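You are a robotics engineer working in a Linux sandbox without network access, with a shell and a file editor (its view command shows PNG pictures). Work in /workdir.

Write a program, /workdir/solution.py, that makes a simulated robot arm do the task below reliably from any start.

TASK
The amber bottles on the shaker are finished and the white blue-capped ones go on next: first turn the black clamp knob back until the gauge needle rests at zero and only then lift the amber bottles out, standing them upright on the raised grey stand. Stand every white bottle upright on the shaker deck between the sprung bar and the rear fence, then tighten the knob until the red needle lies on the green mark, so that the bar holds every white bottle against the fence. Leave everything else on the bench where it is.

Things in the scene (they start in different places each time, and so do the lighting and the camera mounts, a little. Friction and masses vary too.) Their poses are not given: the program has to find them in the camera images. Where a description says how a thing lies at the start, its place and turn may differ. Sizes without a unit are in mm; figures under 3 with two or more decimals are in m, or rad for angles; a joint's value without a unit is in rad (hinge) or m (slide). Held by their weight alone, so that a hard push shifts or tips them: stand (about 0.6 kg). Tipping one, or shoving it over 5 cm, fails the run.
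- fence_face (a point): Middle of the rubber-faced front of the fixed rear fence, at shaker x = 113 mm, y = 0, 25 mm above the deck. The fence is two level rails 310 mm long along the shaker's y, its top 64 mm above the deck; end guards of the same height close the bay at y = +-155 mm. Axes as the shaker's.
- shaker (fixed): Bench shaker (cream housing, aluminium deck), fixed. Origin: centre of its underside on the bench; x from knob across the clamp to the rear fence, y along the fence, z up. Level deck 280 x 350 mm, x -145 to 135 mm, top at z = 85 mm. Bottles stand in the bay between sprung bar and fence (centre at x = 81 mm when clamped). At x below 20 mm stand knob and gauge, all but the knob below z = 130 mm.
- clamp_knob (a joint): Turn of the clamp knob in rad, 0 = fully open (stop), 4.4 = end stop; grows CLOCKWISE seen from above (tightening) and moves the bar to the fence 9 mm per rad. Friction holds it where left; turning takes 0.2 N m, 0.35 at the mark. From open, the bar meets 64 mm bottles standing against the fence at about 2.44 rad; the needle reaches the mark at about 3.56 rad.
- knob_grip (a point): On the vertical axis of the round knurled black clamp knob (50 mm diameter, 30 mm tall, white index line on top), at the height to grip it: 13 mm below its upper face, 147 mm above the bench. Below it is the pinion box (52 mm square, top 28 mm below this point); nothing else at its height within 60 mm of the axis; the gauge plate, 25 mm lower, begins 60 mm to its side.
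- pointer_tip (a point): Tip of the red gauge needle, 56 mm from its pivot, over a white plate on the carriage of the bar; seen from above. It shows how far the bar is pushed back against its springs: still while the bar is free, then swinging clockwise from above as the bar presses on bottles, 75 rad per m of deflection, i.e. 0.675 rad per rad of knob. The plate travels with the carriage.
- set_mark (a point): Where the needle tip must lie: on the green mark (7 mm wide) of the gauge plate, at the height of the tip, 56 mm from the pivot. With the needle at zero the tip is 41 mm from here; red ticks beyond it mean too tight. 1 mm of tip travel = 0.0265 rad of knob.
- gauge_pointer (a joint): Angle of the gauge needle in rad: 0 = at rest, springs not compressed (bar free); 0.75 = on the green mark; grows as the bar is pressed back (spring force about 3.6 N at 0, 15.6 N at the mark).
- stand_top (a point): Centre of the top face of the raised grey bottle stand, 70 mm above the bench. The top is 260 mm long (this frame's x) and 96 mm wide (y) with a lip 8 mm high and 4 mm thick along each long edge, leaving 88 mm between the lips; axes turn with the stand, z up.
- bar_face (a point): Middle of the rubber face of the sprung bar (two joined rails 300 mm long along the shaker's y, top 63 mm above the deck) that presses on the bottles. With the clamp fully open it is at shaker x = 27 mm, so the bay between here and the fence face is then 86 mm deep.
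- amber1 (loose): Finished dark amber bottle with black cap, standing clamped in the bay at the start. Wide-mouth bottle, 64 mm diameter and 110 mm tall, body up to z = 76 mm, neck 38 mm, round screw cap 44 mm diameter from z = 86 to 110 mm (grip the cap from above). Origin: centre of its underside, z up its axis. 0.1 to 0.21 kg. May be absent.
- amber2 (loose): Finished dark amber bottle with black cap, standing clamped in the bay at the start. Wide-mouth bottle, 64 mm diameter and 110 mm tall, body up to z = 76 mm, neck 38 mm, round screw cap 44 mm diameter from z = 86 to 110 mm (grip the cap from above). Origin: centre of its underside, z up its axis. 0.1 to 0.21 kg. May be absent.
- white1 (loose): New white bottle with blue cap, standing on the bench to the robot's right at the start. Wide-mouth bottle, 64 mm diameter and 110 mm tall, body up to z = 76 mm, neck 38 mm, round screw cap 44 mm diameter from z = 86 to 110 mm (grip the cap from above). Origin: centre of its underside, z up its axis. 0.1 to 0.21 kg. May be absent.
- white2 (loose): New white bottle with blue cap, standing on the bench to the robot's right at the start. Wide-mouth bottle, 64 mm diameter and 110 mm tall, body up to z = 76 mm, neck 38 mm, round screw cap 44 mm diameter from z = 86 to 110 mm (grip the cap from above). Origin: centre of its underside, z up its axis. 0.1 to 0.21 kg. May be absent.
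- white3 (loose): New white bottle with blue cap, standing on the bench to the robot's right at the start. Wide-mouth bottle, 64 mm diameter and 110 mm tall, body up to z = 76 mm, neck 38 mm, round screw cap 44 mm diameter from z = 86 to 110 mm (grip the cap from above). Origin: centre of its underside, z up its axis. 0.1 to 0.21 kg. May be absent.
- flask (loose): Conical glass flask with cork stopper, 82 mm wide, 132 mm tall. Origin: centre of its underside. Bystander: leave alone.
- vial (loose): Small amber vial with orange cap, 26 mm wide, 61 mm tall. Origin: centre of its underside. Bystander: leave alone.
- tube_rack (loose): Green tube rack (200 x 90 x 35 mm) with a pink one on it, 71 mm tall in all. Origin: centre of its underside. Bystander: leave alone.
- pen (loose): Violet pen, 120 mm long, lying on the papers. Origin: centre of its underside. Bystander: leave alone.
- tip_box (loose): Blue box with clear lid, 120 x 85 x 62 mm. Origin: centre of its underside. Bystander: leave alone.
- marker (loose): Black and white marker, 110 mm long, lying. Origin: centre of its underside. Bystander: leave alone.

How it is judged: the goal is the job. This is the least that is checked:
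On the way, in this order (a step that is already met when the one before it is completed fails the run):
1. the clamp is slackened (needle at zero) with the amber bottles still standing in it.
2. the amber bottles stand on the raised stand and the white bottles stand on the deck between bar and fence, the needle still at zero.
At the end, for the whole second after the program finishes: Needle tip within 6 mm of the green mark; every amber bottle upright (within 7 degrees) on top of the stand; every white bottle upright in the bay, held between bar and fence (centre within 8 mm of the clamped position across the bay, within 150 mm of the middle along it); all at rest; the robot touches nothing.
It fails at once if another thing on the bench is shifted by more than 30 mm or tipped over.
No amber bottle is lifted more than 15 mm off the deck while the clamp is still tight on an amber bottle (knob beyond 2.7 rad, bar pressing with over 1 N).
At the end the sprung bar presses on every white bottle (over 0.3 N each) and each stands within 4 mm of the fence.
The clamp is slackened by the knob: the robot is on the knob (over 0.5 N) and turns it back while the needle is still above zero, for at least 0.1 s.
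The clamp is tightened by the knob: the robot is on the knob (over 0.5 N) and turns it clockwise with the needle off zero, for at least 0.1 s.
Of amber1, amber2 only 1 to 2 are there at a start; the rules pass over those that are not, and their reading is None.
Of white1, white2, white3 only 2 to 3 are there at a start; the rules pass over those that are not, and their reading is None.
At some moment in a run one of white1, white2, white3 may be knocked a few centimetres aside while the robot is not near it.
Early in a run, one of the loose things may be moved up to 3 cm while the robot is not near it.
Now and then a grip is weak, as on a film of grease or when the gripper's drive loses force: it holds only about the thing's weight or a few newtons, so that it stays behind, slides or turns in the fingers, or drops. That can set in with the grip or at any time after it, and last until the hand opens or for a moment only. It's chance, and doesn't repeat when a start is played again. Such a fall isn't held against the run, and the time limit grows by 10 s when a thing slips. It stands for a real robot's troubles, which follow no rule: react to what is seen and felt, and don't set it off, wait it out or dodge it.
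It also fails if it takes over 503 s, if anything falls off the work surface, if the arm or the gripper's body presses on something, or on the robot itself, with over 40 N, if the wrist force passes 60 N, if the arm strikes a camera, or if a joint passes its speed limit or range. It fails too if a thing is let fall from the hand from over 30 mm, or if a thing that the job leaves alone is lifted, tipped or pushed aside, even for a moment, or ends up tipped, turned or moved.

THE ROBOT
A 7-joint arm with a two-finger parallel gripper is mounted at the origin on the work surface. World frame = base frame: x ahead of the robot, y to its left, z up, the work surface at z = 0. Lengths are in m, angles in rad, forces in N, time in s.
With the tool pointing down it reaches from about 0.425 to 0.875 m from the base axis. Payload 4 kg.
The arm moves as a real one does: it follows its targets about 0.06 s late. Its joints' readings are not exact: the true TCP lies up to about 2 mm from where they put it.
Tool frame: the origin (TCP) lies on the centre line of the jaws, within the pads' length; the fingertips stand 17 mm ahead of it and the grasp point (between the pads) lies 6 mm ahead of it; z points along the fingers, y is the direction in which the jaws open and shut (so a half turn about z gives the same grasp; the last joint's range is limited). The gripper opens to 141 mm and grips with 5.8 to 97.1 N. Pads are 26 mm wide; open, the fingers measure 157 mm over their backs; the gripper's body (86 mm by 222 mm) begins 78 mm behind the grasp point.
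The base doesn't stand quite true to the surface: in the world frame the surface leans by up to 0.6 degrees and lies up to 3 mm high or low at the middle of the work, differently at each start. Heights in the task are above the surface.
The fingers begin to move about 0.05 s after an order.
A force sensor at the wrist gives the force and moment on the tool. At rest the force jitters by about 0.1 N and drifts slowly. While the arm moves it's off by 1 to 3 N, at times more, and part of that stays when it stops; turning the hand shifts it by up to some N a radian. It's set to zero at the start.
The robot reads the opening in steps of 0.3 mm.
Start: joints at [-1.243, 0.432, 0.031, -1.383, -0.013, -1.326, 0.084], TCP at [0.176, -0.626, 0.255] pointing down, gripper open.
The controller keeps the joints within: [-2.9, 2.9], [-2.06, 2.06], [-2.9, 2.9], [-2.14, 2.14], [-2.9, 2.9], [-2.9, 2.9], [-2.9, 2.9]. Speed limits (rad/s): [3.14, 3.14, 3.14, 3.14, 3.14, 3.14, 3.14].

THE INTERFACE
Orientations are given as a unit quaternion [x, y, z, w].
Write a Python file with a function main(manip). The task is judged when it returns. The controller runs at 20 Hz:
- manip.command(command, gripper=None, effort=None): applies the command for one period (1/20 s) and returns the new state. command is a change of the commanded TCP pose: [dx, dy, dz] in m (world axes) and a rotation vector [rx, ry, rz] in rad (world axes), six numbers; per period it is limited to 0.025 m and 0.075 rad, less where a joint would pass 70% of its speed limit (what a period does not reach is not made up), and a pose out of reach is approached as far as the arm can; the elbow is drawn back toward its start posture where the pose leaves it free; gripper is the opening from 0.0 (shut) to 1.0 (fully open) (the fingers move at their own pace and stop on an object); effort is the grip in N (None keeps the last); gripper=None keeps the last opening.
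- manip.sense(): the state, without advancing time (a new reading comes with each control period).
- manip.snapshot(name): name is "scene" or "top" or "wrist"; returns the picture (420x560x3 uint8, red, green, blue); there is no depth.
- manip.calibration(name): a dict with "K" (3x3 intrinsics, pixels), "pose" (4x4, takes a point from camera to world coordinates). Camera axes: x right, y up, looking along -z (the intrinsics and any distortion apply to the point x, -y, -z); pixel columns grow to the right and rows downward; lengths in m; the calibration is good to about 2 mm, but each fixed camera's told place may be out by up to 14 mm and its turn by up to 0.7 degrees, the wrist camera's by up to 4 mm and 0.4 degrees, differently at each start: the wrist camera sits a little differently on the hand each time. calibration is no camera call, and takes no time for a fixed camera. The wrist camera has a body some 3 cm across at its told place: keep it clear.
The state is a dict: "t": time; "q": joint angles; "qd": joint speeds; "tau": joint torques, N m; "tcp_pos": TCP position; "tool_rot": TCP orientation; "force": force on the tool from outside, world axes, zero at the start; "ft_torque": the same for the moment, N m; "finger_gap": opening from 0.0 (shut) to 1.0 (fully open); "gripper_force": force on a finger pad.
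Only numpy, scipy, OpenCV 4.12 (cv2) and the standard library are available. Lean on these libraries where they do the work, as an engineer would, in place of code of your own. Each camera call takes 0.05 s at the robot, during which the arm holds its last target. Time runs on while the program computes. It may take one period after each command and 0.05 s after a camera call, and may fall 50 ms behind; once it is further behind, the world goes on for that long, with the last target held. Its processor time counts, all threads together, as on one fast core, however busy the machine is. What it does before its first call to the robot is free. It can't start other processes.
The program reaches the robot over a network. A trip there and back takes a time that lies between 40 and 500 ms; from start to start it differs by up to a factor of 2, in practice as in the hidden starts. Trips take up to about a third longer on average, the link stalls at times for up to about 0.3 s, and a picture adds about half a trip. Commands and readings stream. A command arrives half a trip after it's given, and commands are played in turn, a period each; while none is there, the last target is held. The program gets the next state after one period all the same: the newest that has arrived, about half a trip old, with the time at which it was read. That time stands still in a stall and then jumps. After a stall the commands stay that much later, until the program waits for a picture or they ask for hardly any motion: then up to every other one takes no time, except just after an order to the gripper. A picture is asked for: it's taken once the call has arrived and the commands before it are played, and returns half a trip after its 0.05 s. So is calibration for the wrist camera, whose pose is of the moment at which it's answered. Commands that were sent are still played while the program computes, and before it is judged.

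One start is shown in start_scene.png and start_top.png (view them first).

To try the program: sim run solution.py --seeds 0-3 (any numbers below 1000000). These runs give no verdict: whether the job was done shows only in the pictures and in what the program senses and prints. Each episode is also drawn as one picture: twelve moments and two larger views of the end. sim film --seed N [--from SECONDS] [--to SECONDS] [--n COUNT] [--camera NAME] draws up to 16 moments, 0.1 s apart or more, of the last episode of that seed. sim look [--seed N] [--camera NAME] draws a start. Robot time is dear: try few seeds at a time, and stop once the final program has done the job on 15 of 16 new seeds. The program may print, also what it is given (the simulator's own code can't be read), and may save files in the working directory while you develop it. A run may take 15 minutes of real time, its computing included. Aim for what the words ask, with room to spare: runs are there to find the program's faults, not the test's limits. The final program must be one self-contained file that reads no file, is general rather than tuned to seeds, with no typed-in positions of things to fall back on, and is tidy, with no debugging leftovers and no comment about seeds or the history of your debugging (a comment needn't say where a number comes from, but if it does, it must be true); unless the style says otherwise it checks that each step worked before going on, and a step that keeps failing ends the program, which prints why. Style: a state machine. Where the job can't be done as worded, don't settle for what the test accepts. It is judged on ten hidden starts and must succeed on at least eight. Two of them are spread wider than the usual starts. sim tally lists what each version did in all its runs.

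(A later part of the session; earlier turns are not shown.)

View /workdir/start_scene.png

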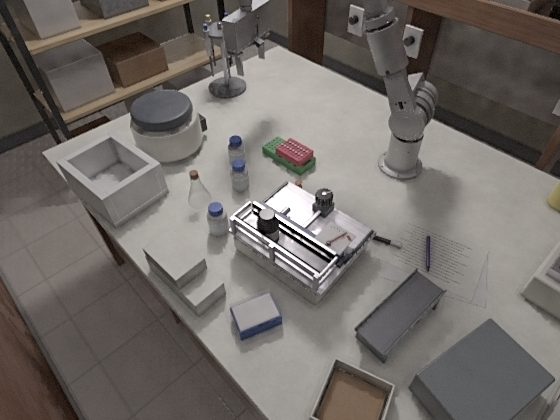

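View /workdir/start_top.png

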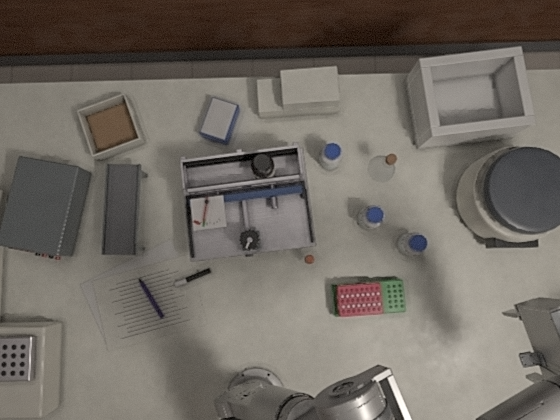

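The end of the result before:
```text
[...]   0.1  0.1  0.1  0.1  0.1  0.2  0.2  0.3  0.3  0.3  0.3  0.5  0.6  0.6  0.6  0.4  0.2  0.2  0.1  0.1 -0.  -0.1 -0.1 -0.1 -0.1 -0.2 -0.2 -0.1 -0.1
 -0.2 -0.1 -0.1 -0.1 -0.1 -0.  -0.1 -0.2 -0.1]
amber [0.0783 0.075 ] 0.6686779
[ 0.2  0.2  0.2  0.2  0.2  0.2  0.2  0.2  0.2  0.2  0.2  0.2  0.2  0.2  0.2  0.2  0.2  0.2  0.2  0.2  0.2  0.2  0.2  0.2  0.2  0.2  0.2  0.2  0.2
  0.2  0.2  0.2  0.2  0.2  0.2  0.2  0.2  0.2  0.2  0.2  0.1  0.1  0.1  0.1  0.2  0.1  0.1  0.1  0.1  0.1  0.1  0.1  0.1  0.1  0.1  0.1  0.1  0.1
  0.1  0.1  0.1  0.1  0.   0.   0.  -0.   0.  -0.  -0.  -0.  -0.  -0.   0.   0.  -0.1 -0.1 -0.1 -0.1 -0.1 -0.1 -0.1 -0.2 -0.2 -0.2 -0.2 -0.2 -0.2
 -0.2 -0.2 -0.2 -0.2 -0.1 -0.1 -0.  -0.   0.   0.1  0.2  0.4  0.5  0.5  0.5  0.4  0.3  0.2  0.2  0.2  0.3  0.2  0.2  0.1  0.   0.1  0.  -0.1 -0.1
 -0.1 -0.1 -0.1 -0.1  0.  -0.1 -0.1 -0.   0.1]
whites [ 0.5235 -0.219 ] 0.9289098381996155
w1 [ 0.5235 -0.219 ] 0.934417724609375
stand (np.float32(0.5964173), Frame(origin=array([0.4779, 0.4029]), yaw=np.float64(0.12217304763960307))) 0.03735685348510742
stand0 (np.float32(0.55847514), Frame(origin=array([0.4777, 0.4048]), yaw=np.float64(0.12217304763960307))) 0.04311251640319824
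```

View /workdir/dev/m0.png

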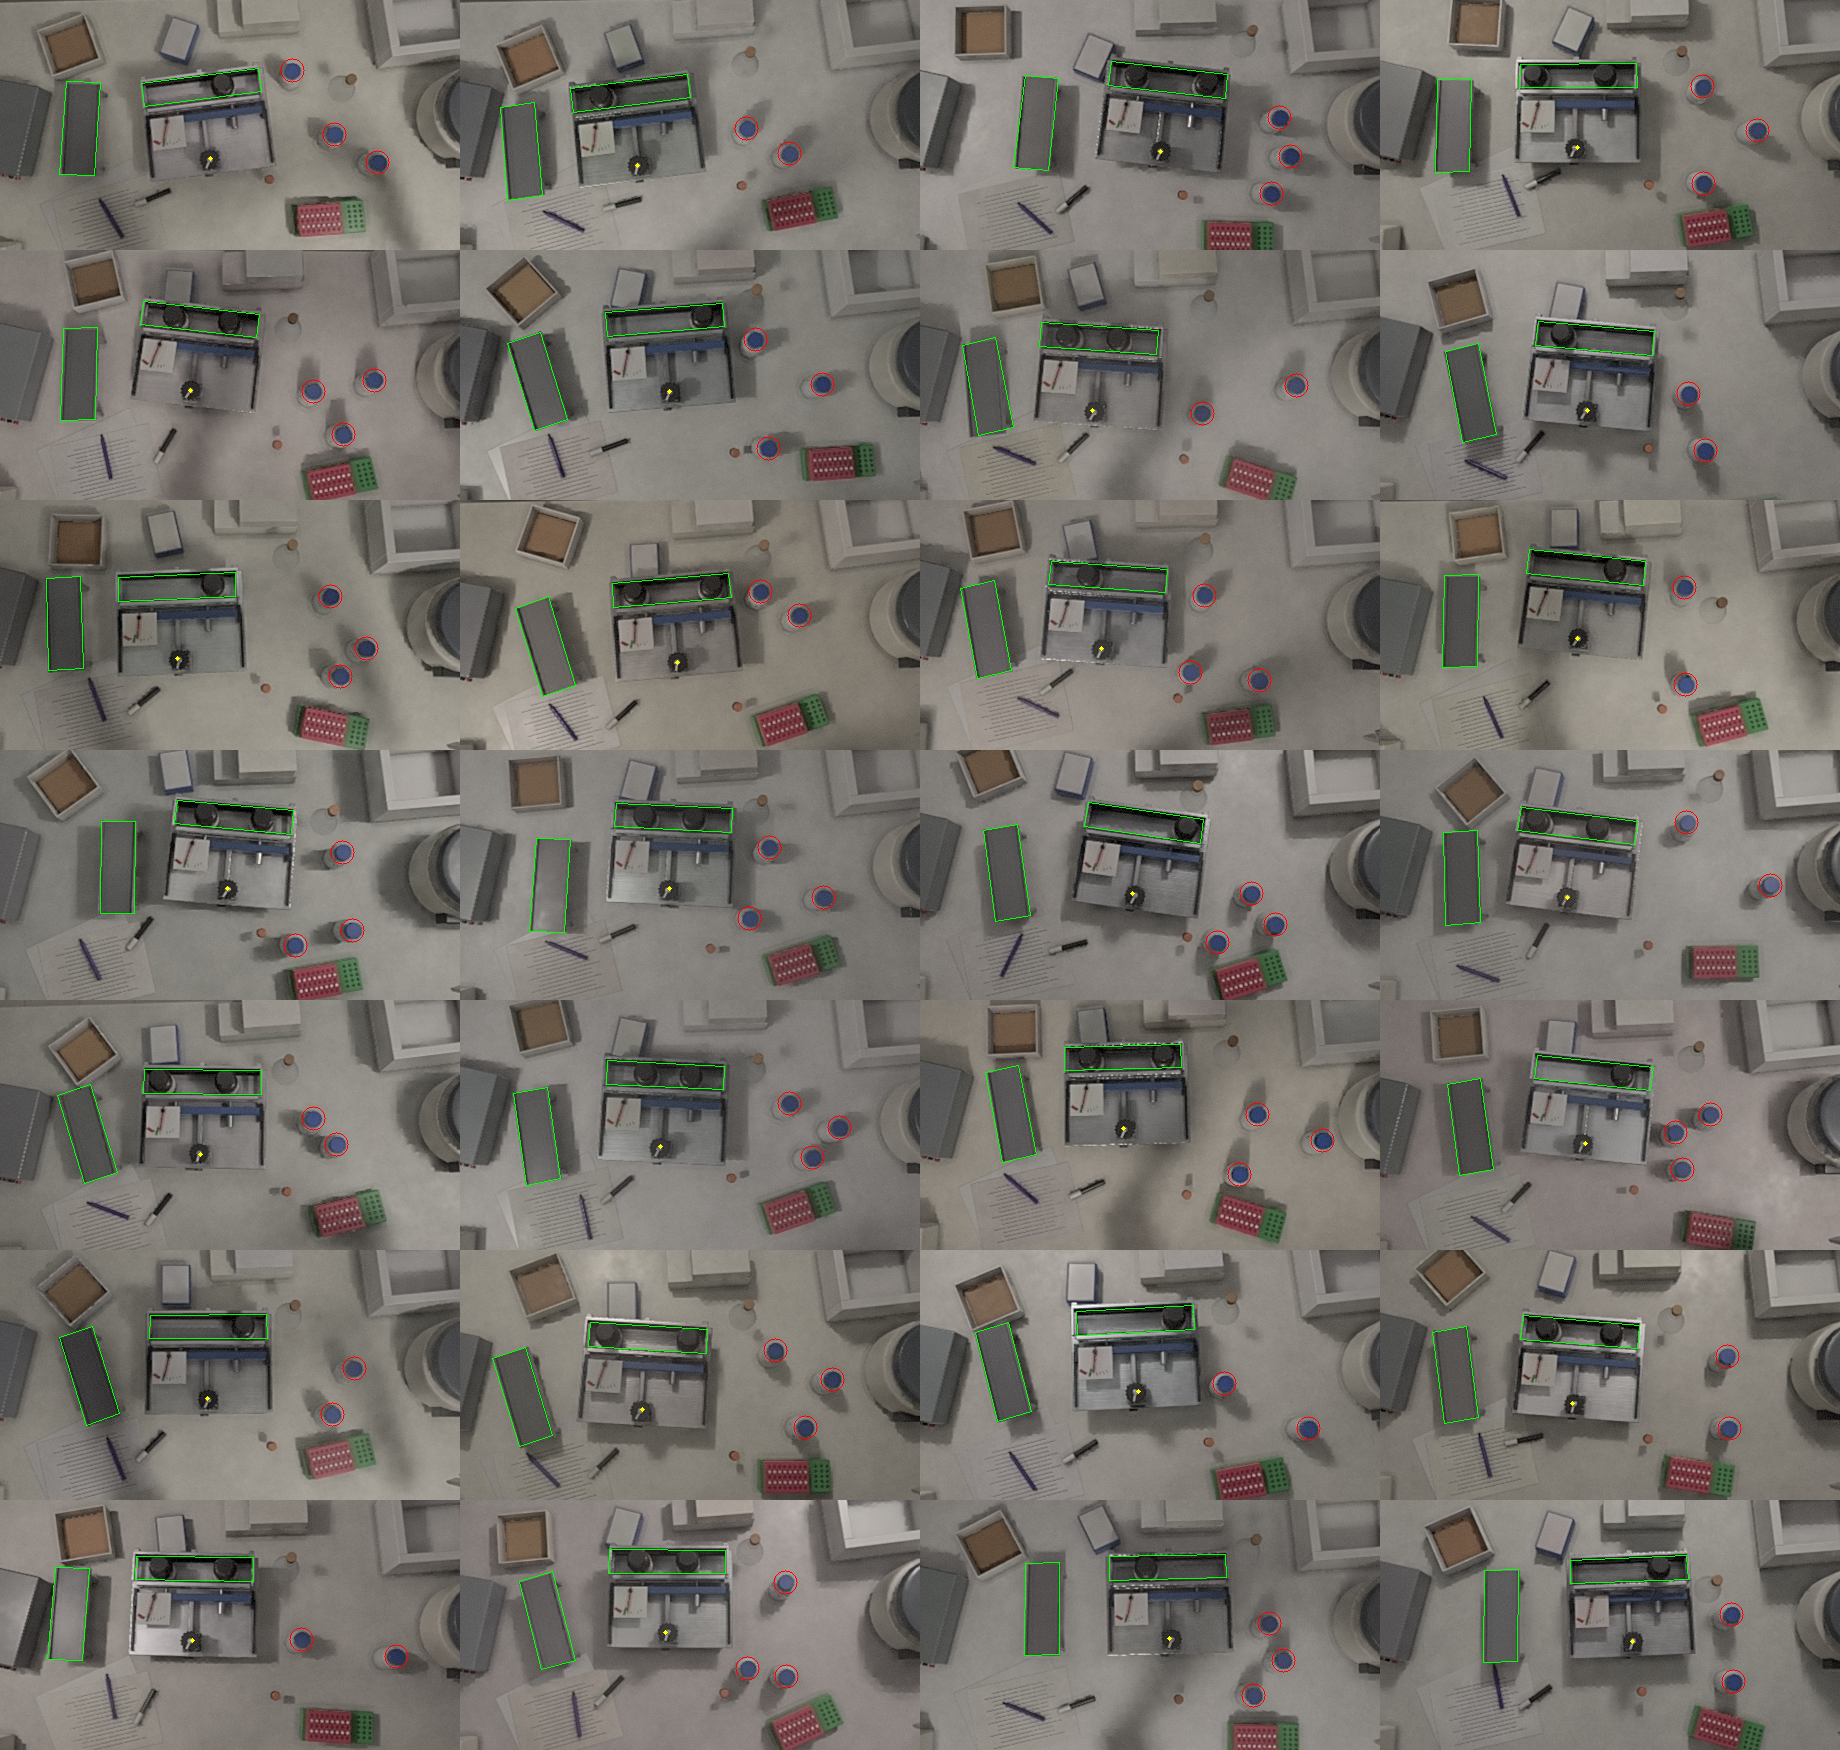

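```bash
cd /workdir; cat > dev/p3_arm.py <<'E'

# ---------------------------------------------------------------- robot

def tool_rotation(heading, tilt=0.0):
    """Tool x toward `heading`; fingers down, or leaning back under the hand by `tilt`."""
    return Rotation.from_euler("ZYX", [heading, tilt, np.pi])


class Arm:
    """Smooth moves, grips and pictures over a link with delay."""

    def __init__(self, manip):
        self.manip = manip
        before = manip.sense()["t"]
        camera = manip.calibration("wrist")
        self.state = manip.sense()
        self.delay = 1.3 * (self.state["t"] - before) + 0.1
        self.intrinsics = camera["K"]
        self.camera_mount = np.linalg.inv(self.tool_pose()) @ camera["pose"]
        self.take_up_readings()
        self.heading = bearing(self.rot.apply([1, 0, 0]))
        self.tilt = 0.0
        self.home = (self.pos.copy(), self.heading)

    def take_up_readings(self):
        self.pos = np.array(self.state["tcp_pos"])
        self.rot = Rotation.from_quat(self.state["tool_rot"])

    def tool_pose(self):
        pose = np.eye(4)
        pose[:3, :3] = Rotation.from_quat(self.state["tool_rot"]).as_matrix()
        pose[:3, 3] = self.state["tcp_pos"]
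        return pose

    @property
    def gap(self):
        return self.state["finger_gap"] * FULL_GAP

    def step(self, pos, rot, opening=None, effort=None):
        change = np.concatenate([pos - self.pos, (rot * self.rot.inv()).as_rotvec()])
        self.state = self.manip.command(change, opening, effort)
        self.pos, self.rot = pos, rot

    def wait_until_still(self, key, tolerance, limit):
        """Hold until the last order has shown in the readings and reading `key` has stopped changing."""
        start, recent = self.state["t"], []
        while self.state["t"] < start + self.delay + limit:
            last = self.state["t"]
            self.step(self.pos, self.rot)
            if self.state["t"] > max(last, start + self.delay):
                recent = recent[-3:] + [self.state[key]]
                if len(recent) == 4 and np.ptp(recent, axis=0).max() < tolerance:
                    return

    def settle(self):
        self.wait_until_still("tcp_pos", 0.0003, 2.0)

    def glide(self, pos, heading=None, tilt=None, speed=0.25, turn_speed=1.1, check=None):
        """Straight minimum-jerk move with the given peak speeds; `check` is called every period."""
        start = np.array([*self.pos, self.heading, self.tilt])
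        goal = np.array([*pos, self.heading if heading is None else heading, self.tilt if tilt is None else tilt])
        distance, angle = np.linalg.norm(goal[:3] - start[:3]), np.linalg.norm(goal[3:] - start[3:])
        duration = max(1.875 * distance / speed, 1.875 * angle / turn_speed, np.sqrt(distance / 0.1), 0.3)
        for u in np.linspace(0, 1, int(np.ceil(duration / PERIOD)) + 1)[1:]:
            now = start + (goal - start) * u ** 3 * (10 - 15 * u + 6 * u * u)
            self.heading, self.tilt = now[3:]
            self.step(now[:3], tool_rotation(self.heading, self.tilt))
            if check:
                check()

    def move(self, pos, heading=None, tilt=None, **options):
        """Glide through free space, come to rest and make up what is missing."""
        for _ in range(3):
            self.glide(pos, heading, tilt, **options)
            self.settle()
            missing = np.linalg.norm(self.state["tcp_pos"] - pos)
            if missing < 0.001:
                return
            self.take_up_readings()
        if missing > 0.004:
            raise StepFailed(f"the hand cannot reach {np.round(pos, 3)}")

    def travel(self, pos, heading, clear_z):
        """Empty-handed move to `pos` that crosses the bench no lower than `clear_z`."""
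        if self.pos[2] < clear_z - 0.005:
            self.glide(at_height(self.pos[:2], clear_z))
        self.move(pos, heading, 0.0, speed=0.4)

    def set_gap(self, gap, effort=None, wait=True):
        self.step(self.pos, self.rot, gap / FULL_GAP, effort)
        if wait:
            self.wait_until_still("finger_gap", 0.003, 3.0)

    def steady_force(self):
        forces = []
        for _ in range(5):
            self.step(self.pos, self.rot)
            forces.append(self.state["force"])
        return np.mean(forces, 0)

    def touch_down(self, lowest):
        """Lower until the wrist feels support.  The target never leads the readings by much,
        which bounds the force however late they come."""
        free = self.steady_force()[2]
        deadline = self.state["t"] + 20.0
        while self.state["tcp_pos"][2] > lowest and self.state["t"] < deadline:
            z = min(self.pos[2], max(self.pos[2] - 0.0006, self.state["tcp_pos"][2] - 0.003))
            self.step(at_height(self.pos[:2], z), self.rot)
            if self.state["force"][2] - free > 3.0:
                self.settle()
                if self.steady_force()[2] - free > 2.0:
                    return True
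        return False

    def look(self):
        image = self.manip.snapshot("wrist")
        self.state = self.manip.sense()
        return View(image, self.intrinsics, self.tool_pose() @ self.camera_mount)

    def look_fixed(self, name):
        camera = self.manip.calibration(name)
        image = self.manip.snapshot(name)
        self.state = self.manip.sense()
        return View(image, camera["K"], camera["pose"])

    def look_down_on(self, xy, z, heading, clear_z):
        """Picture with the wrist camera straight above `xy` and the TCP at height z."""
        offset = tool_rotation(heading).apply(self.camera_mount[:3, 3])
        self.travel(at_height(xy - offset[:2], z), heading, clear_z)
        return self.look()

    def refine_camera_mount(self, views, points):
        """Fit one fixed point and the camera's seat on the hand to sightings of that point."""
        pixels = [view.project(point) for view, point in zip(views, points)]

        def correction(x):
            change = np.eye(4)
            change[:3, :3] = Rotation.from_rotvec(x[6:]).as_matrix()
            change[:3, 3] = x[3:6]
            return change

        def residuals(x):
            errors = [View(view.image[:1], view.intrinsics, view.pose @ correction(x)).project(x[:3]) - pixel
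                      for view, pixel in zip(views, pixels)]
            return np.concatenate([np.ravel(errors) / 0.6, x[3:6] / 0.002, x[6:] / 0.003])

        fit = least_squares(residuals, np.concatenate([np.mean(points, 0), np.zeros(6)]), x_scale=0.001)
        print('BA', np.round(fit.x*1000,1), np.round(fit.fun,1))
        if np.abs(fit.fun).max() > 5:
            raise StepFailed("the sightings of the knob disagree")
        self.camera_mount = self.camera_mount @ correction(fit.x)
        for view in views:
            view.pose = view.pose @ correction(fit.x)
        return fit.x[:3]

E
cat > dev/p4_job.py <<'E'

# ---------------------------------------------------------------- the job

@dataclass(eq=False)
class Bottle:
    colour: str
    xy: np.ndarray
    base: float
    placed: bool = False

def main(manip):
    arm = Arm(manip)
    print('delay', arm.delay)
    top = arm.look_fixed("top")
    shaker = rough_shaker(top)
    whites = [Bottle("white", xy, 0.0) for xy in rough_blue_caps(top)]
    _, stand = find_stand(top, np.array([REACH[1] / 2, 0.0]), 0.62, np.radians(np.arange(-45, 46, 3)), 0.004)
    CL = 0.24
    arm.travel(at_height(shaker.world([-0.03, 0.0]), 0.37), shaker.yaw, 0.25)
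    views = [arm.look()]
    hub, sc = find_hub(views[0], shaker.world([KNOB_X, 0]), 0.05, HUB_TOP)
    hubs = [hub]
    shaker = Frame(hub - KNOB_X * direction(shaker.yaw), shaker.yaw)
    yaw = beam_yaw(views[0], shaker, 0.0)
    shaker = Frame(hub - KNOB_X * direction(yaw), yaw)
    for xy, z, h in ((hub, .225, bearing(hub) + 1.6), (shaker.world([KNOB_X, .06]), .26, yaw), (hub, .225, bearing(hub) - 1.6)):
        arm.travel(at_height(xy, z), h, .22)
        views.append(arm.look())
        p, sc = find_hub(views[-1], hub, 0.015, HUB_TOP); hubs.append(p); print('hub', p, sc)
    k = arm.refine_camera_mount(views, at_height(np.array(hubs), HUB_TOP))
    hub = k[:2]; floor = k[2] - HUB_TOP
    yaw = beam_yaw(views[0], shaker, floor)
    shaker = Frame(hub - KNOB_X * direction(yaw), yaw)
    print(shaker, floor)
    def read(view):
        p, _ = find_hub(view, hub, 0.006, floor + HUB_TOP)
        d, c = index_direction(view, p, floor + KNOB_TOP)
        knob = wrap(shaker.yaw - d - 2.2) + 2.2
        n = read_needle(view, shaker, floor, knob)
        print('knob', knob, 'needle', n, arm.state['t'])
        return knob, n
    def gauge():
        arm.travel(at_height(shaker.world([KNOB_X, .06]), .26), shaker.yaw, .22)
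        return read(arm.look())
    def turn(a):
        h = bearing(hub) + a / 2
        arm.set_gap(0.075, wait=False)
        arm.travel(at_height(hub, floor + .2), h, .22)
        arm.move(at_height(hub, floor + .152))
        manip.mark('knob close')
        arm.set_gap(0, 35); print('gap', arm.gap, arm.steady_force())
        manip.mark('knob turn')
        arm.glide(arm.pos, h - a, turn_speed=1.0); arm.settle(); print('gap', arm.gap, arm.steady_force())
        manip.mark('knob open')
        arm.set_gap(.075)
        arm.glide(at_height(hub, .22)); arm.set_gap(FULL_GAP, wait=False)
    knob, n = read(views[2])
    ys = np.arange(-.125, .125, .002); c = shaker.world(np.c_[0 * ys + CLAMPED_X, ys])
    s = bottle_score(views[0], 'amber', c, floor + DECK_TOP)
    ambers = [Bottle('amber', c[i], DECK_TOP) for i in np.flatnonzero((s == ndimage.maximum_filter1d(s, 51)) & (s > .35))][::-1]
    print(ambers, np.round(s, 1))
    turn(0.1 - knob); knob, n = gauge()
    v = arm.look_down_on(stand.origin, .33, stand.yaw + np.pi / 2, CL)
    sc, stand = find_stand(v, stand.origin, .07, stand.yaw + np.radians(np.arange(-10, 10.1, 1)), .002); print(sc, stand)
    def transfer(b, h0, xy, base, h1):
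        v = arm.look_down_on(b.xy, max(b.base + CAP_TOP + .075, CL), h0, CL)
        p, sc = best_centre(lambda c: bottle_score(v, b.colour, c, floor + b.base), b.xy, .045, .003)
        print(b.colour, shaker.local(p), sc, arm.state['t'])
        G = .087 + FINGERTIP
        arm.set_gap(.07, wait=False)
        arm.move(at_height(p, floor + b.base + G + .05))
        arm.move(at_height(p, floor + b.base + G))
        manip.mark('close')
        arm.set_gap(0, 40); print('gap', arm.gap, arm.steady_force()); arm.look()
        if b.colour == 'amber': p = p - .003 * direction(shaker.yaw)
        manip.mark('lift')
        arm.move(at_height(p, arm.pos[2] + .02)); arm.look(); print('gap', arm.gap, arm.steady_force())
        z = floor + FENCE_TOP + .025 + G
        arm.move(at_height(p, z)); arm.look()
        arm.move(at_height(xy, z), h1); arm.look()
        arm.move(at_height(xy, floor + base + G + .012))
        manip.mark('touch')
        print('touch', arm.touch_down(floor + base + G - .01), (arm.state['tcp_pos'][2] - floor - base - G) * 1000, arm.state['force'])
        manip.mark('open')
        arm.set_gap(.07)
        arm.glide(at_height(xy, base + CAP_TOP + .05)); arm.set_gap(FULL_GAP, wait=False)
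        v = arm.look_down_on(xy, base + CAP_TOP + .075, h1, base + CAP_TOP + .05)
        p, sc = best_centre(lambda c: bottle_score(v, b.colour, c, floor + base), xy, .03, .003)
        print(' placed', (p - xy) * 1000, sc)
    for b, x in zip(ambers, (-.055, .055)):
        transfer(b, shaker.yaw, stand.world([x, 0]), STAND_TOP, stand.yaw)
    whites.sort(key=lambda b: -shaker.local(b.xy)[1])
    for b, y in zip(whites, np.linspace(1, -1, len(whites)) * .045 * (len(whites) - 1)):
        transfer(b, min(shaker.yaw + np.pi / 2, bearing(b.xy) + 2.3), shaker.world([.074, y]), DECK_TOP, shaker.yaw + np.pi / 2)
    turn(KNOB_AT_MARK - knob); knob, n = gauge()
    arm.travel(at_height(shaker.world([-0.0, 0.0]), 0.33), shaker.yaw, 0.25); arm.look()
E
cat > dev/rec.py <<'E'

_main = main
class _Rec:
    def __init__(s, m): s.m=m; s.log=[]; s.pics=[]; s.marks=[]; s.cal={}
    def command(s, c, gripper=None, effort=None):
        st=s.m.command(c,gripper,effort); s.log.append((np.array(c),gripper,effort,st)); return st
    def sense(s): return s.m.sense()
    def mark(s,t): s.marks.append((t,len(s.log)))
    def snapshot(s,n):
        im=s.m.snapshot(n); s.pics.append(dict(cam=n,im=im,st=s.m.sense(),i=len(s.log))); return im
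    def calibration(s,n):
        c=s.m.calibration(n); s.cal.setdefault(n,(c,s.m.sense())); return c
def main(manip):
    import pickle, time, os
    r=_Rec(manip); views=[]
    _look=Arm.look
    def look(self):
        v=_look(self); r.pics[-1]['view']=v.pose; r.pics[-1]['mount']=self.camera_mount.copy(); return v
    Arm.look=look
    try: _main(r)
    finally:
        Arm.look=_look
        name='/workdir/dev/runs/%d_%d.pkl'%(time.time(),r.cal['wrist'][0]['K'][0,0]*100)
        pickle.dump(dict(log=r.log,pics=r.pics,marks=r.marks,cal=r.cal),open(name,'wb')); print('saved',name)
E
mkdir -p dev/runs; cat > dev/build.sh <<'E'
cd /workdir; cat dev/p1_head.py dev/p2_vision.py dev/p3_arm.py dev/p4_job.py > solution.py; cat solution.py dev/rec.py > dev/try.py
E
sh dev/build.sh; time sim run dev/try.py --seeds 2
```

```text
seed 2: ran (224.27 s, 0.82 s of it while the program computed)
  peaks (forces smoothed over 0.04 s; joint_speed as a share of its limit): {'wrist_N': 31.06, 'joint_speed': 0.56}
  printed:
    delay 0.39250000000000007
    hub [ 0.456519   -0.09839586] 0.76089895
    hub [ 0.454269   -0.09639586] 0.7904398
    hub [ 0.456269   -0.09514586] 0.784935
    BA [ 4.563e+02 -9.670e+01  1.592e+02 -7.000e-01  2.300e+00  6.000e-01
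      0.000e+00 -2.000e-01  1.200e+00] [ 0.2  0.7 -0.2 -0.1  0.  -0.7  0.   0.1 -0.4  1.2  0.3  0.  -0.1  0.4]
    Frame(origin=array([ 0.56579356, -0.10748967]), yaw=np.float64(-0.09793276201676725)) -0.0027772507067798935
    knob 3.3927257419718915 needle 0.6456407203051615 22.7833
    [Bottle(colour='amber', xy=array([ 0.65491197, -0.02882642]), base=0.085, placed=False), Bottle(colour='amber', xy=array([ 0.63633448, -0.21791602]), base=0.085, placed=False)] [-0.1 -0.  -0.  -0.  -0.  -0.   0.1  0.2  0.2  0.2  0.3  0.6  0.6  0.5
      0.5  0.4  0.2  0.2  0.2  0.1  0.1  0.1  0.3  0.3  0.1 -0.  -0.1 -0.2
     -0.2 -0.1 -0.2 -0.3 -0.3 -0.4 -0.3 -0.2 -0.2 -0.3 -0.3 -0.2 -0.2 -0.1
     -0.1 -0.1 -0.1 -0.1 -0.1 -0.   0.   0.   0.   0.  -0.  -0.  -0.   0.
      0.   0.1  0.1  0.1  0.1  0.1  0.2  0.2  0.2  0.2  0.2  0.2  0.2  0.1
      0.2  0.2  0.2  0.2  0.2  0.2  0.2  0.2  0.2  0.2  0.2 -0.  -0.1 -0.1
     -0.1 -0.2 -0.3 -0.3 -0.2 -0.2 -0.2 -0.2 -0.2 -0.1 -0.1 -0.1 -0.1 -0.
      0.   0.1  0.1  0.1  0.   0.1  0.4  0.5  0.6  0.5  0.3  0.3  0.2  0.2
      0.2  0.2  0.1 -0.1 -0.1 -0.1 -0.1 -0.1 -0.2 -0.4 -0.4 -0.3 -0.2]
    gap 0.049849701110162244 [-0.65437389 -0.07127469  0.93008627]
    gap 0.049849701110162244 [  0.57148354  -2.11835376 -12.14471525]
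    knob 0.16386662578238198 needle -0.013533802084763735 40.3333
    0.84725934 Frame(origin=array([0.53714938, 0.24760437]), yaw=np.float64(-0.0349065850398866))
    amber [0.08055128 0.08645351] 0.8089657 50.1333
    gap 0.0700665243381725 [0.00500724 0.39421706 0.11615377]
    gap 0.04348001707941929 [ 0.09001916  0.45936865 -1.10571829]
    touch True -0.30598775285455015 [-0.96225788 -0.09667139 12.91799254]
     placed [-0.5 -3. ] 0.79747254
    amber [ 0.08125316 -0.10046309] 0.81541735 80.9167
    gap 0.06978958155422715 [0.08712448 0.48405007 0.25251446]
    gap 0.04348001707941929 [ 0.16565575  0.40959688 -1.1570032 ]
    touch True 4.466547860391371 [-0.99387811  0.2936115  10.04548883]
     placed [-2. -3.] 0.88320494
    white [-0.21593741 -0.28268056] 0.9742364883422852 111.725
    gap 0.04348001707941929 [-0.58249054  0.28977493  0.50358491]
    gap 0.04348001707941929 [-0.22408307  0.46464313 -1.56007115]
    touch True 3.1483676368438687 [-2.59195904  0.63563293 12.66285741]
     placed [0. 0.] 0.9817523956298828
    white [ 0.02449239 -0.32101593] 0.9727838635444641 142.5
    gap 0.0700665243381725 [-0.36859838  0.37854821  0.04056064]
    gap 0.04348001707941929 [-0.31638203  0.49384713 -1.3195601 ]
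    touch True 1.8112929304013037 [-1.85902202  0.83975398 11.50511792]
     placed [ 0.5 -0.5] 0.9799219965934753
    white [-0.07772018 -0.35839247] 0.971729576587677 173.1
    gap 0.0700665243381725 [-0.04184385  0.46479844  0.21020034]
    gap 0.04348001707941929 [-0.12593246  0.47648269 -1.8963006 ]
    touch True 1.8023369145744594 [-1.84857499  1.17114169 11.12665372]
     placed [ 0.5 -1. ] 0.9805620312690735
    gap 0.049849701110162244 [ 1.31864013 -0.01773824 -6.08784903]
    gap 0.049849701110162244 [  2.84748885  -5.59330397 -30.15586206]
    knob 3.514898789611495 needle 0.7189436522378654 218.875
    saved /workdir/dev/runs/1799222388_42074.pkl
seed 2 drawn, picture: /workdir/pics/film_3_2.png
1 run

real	3m46.033s
user	0m0.027s
sys	0m0.008s
```

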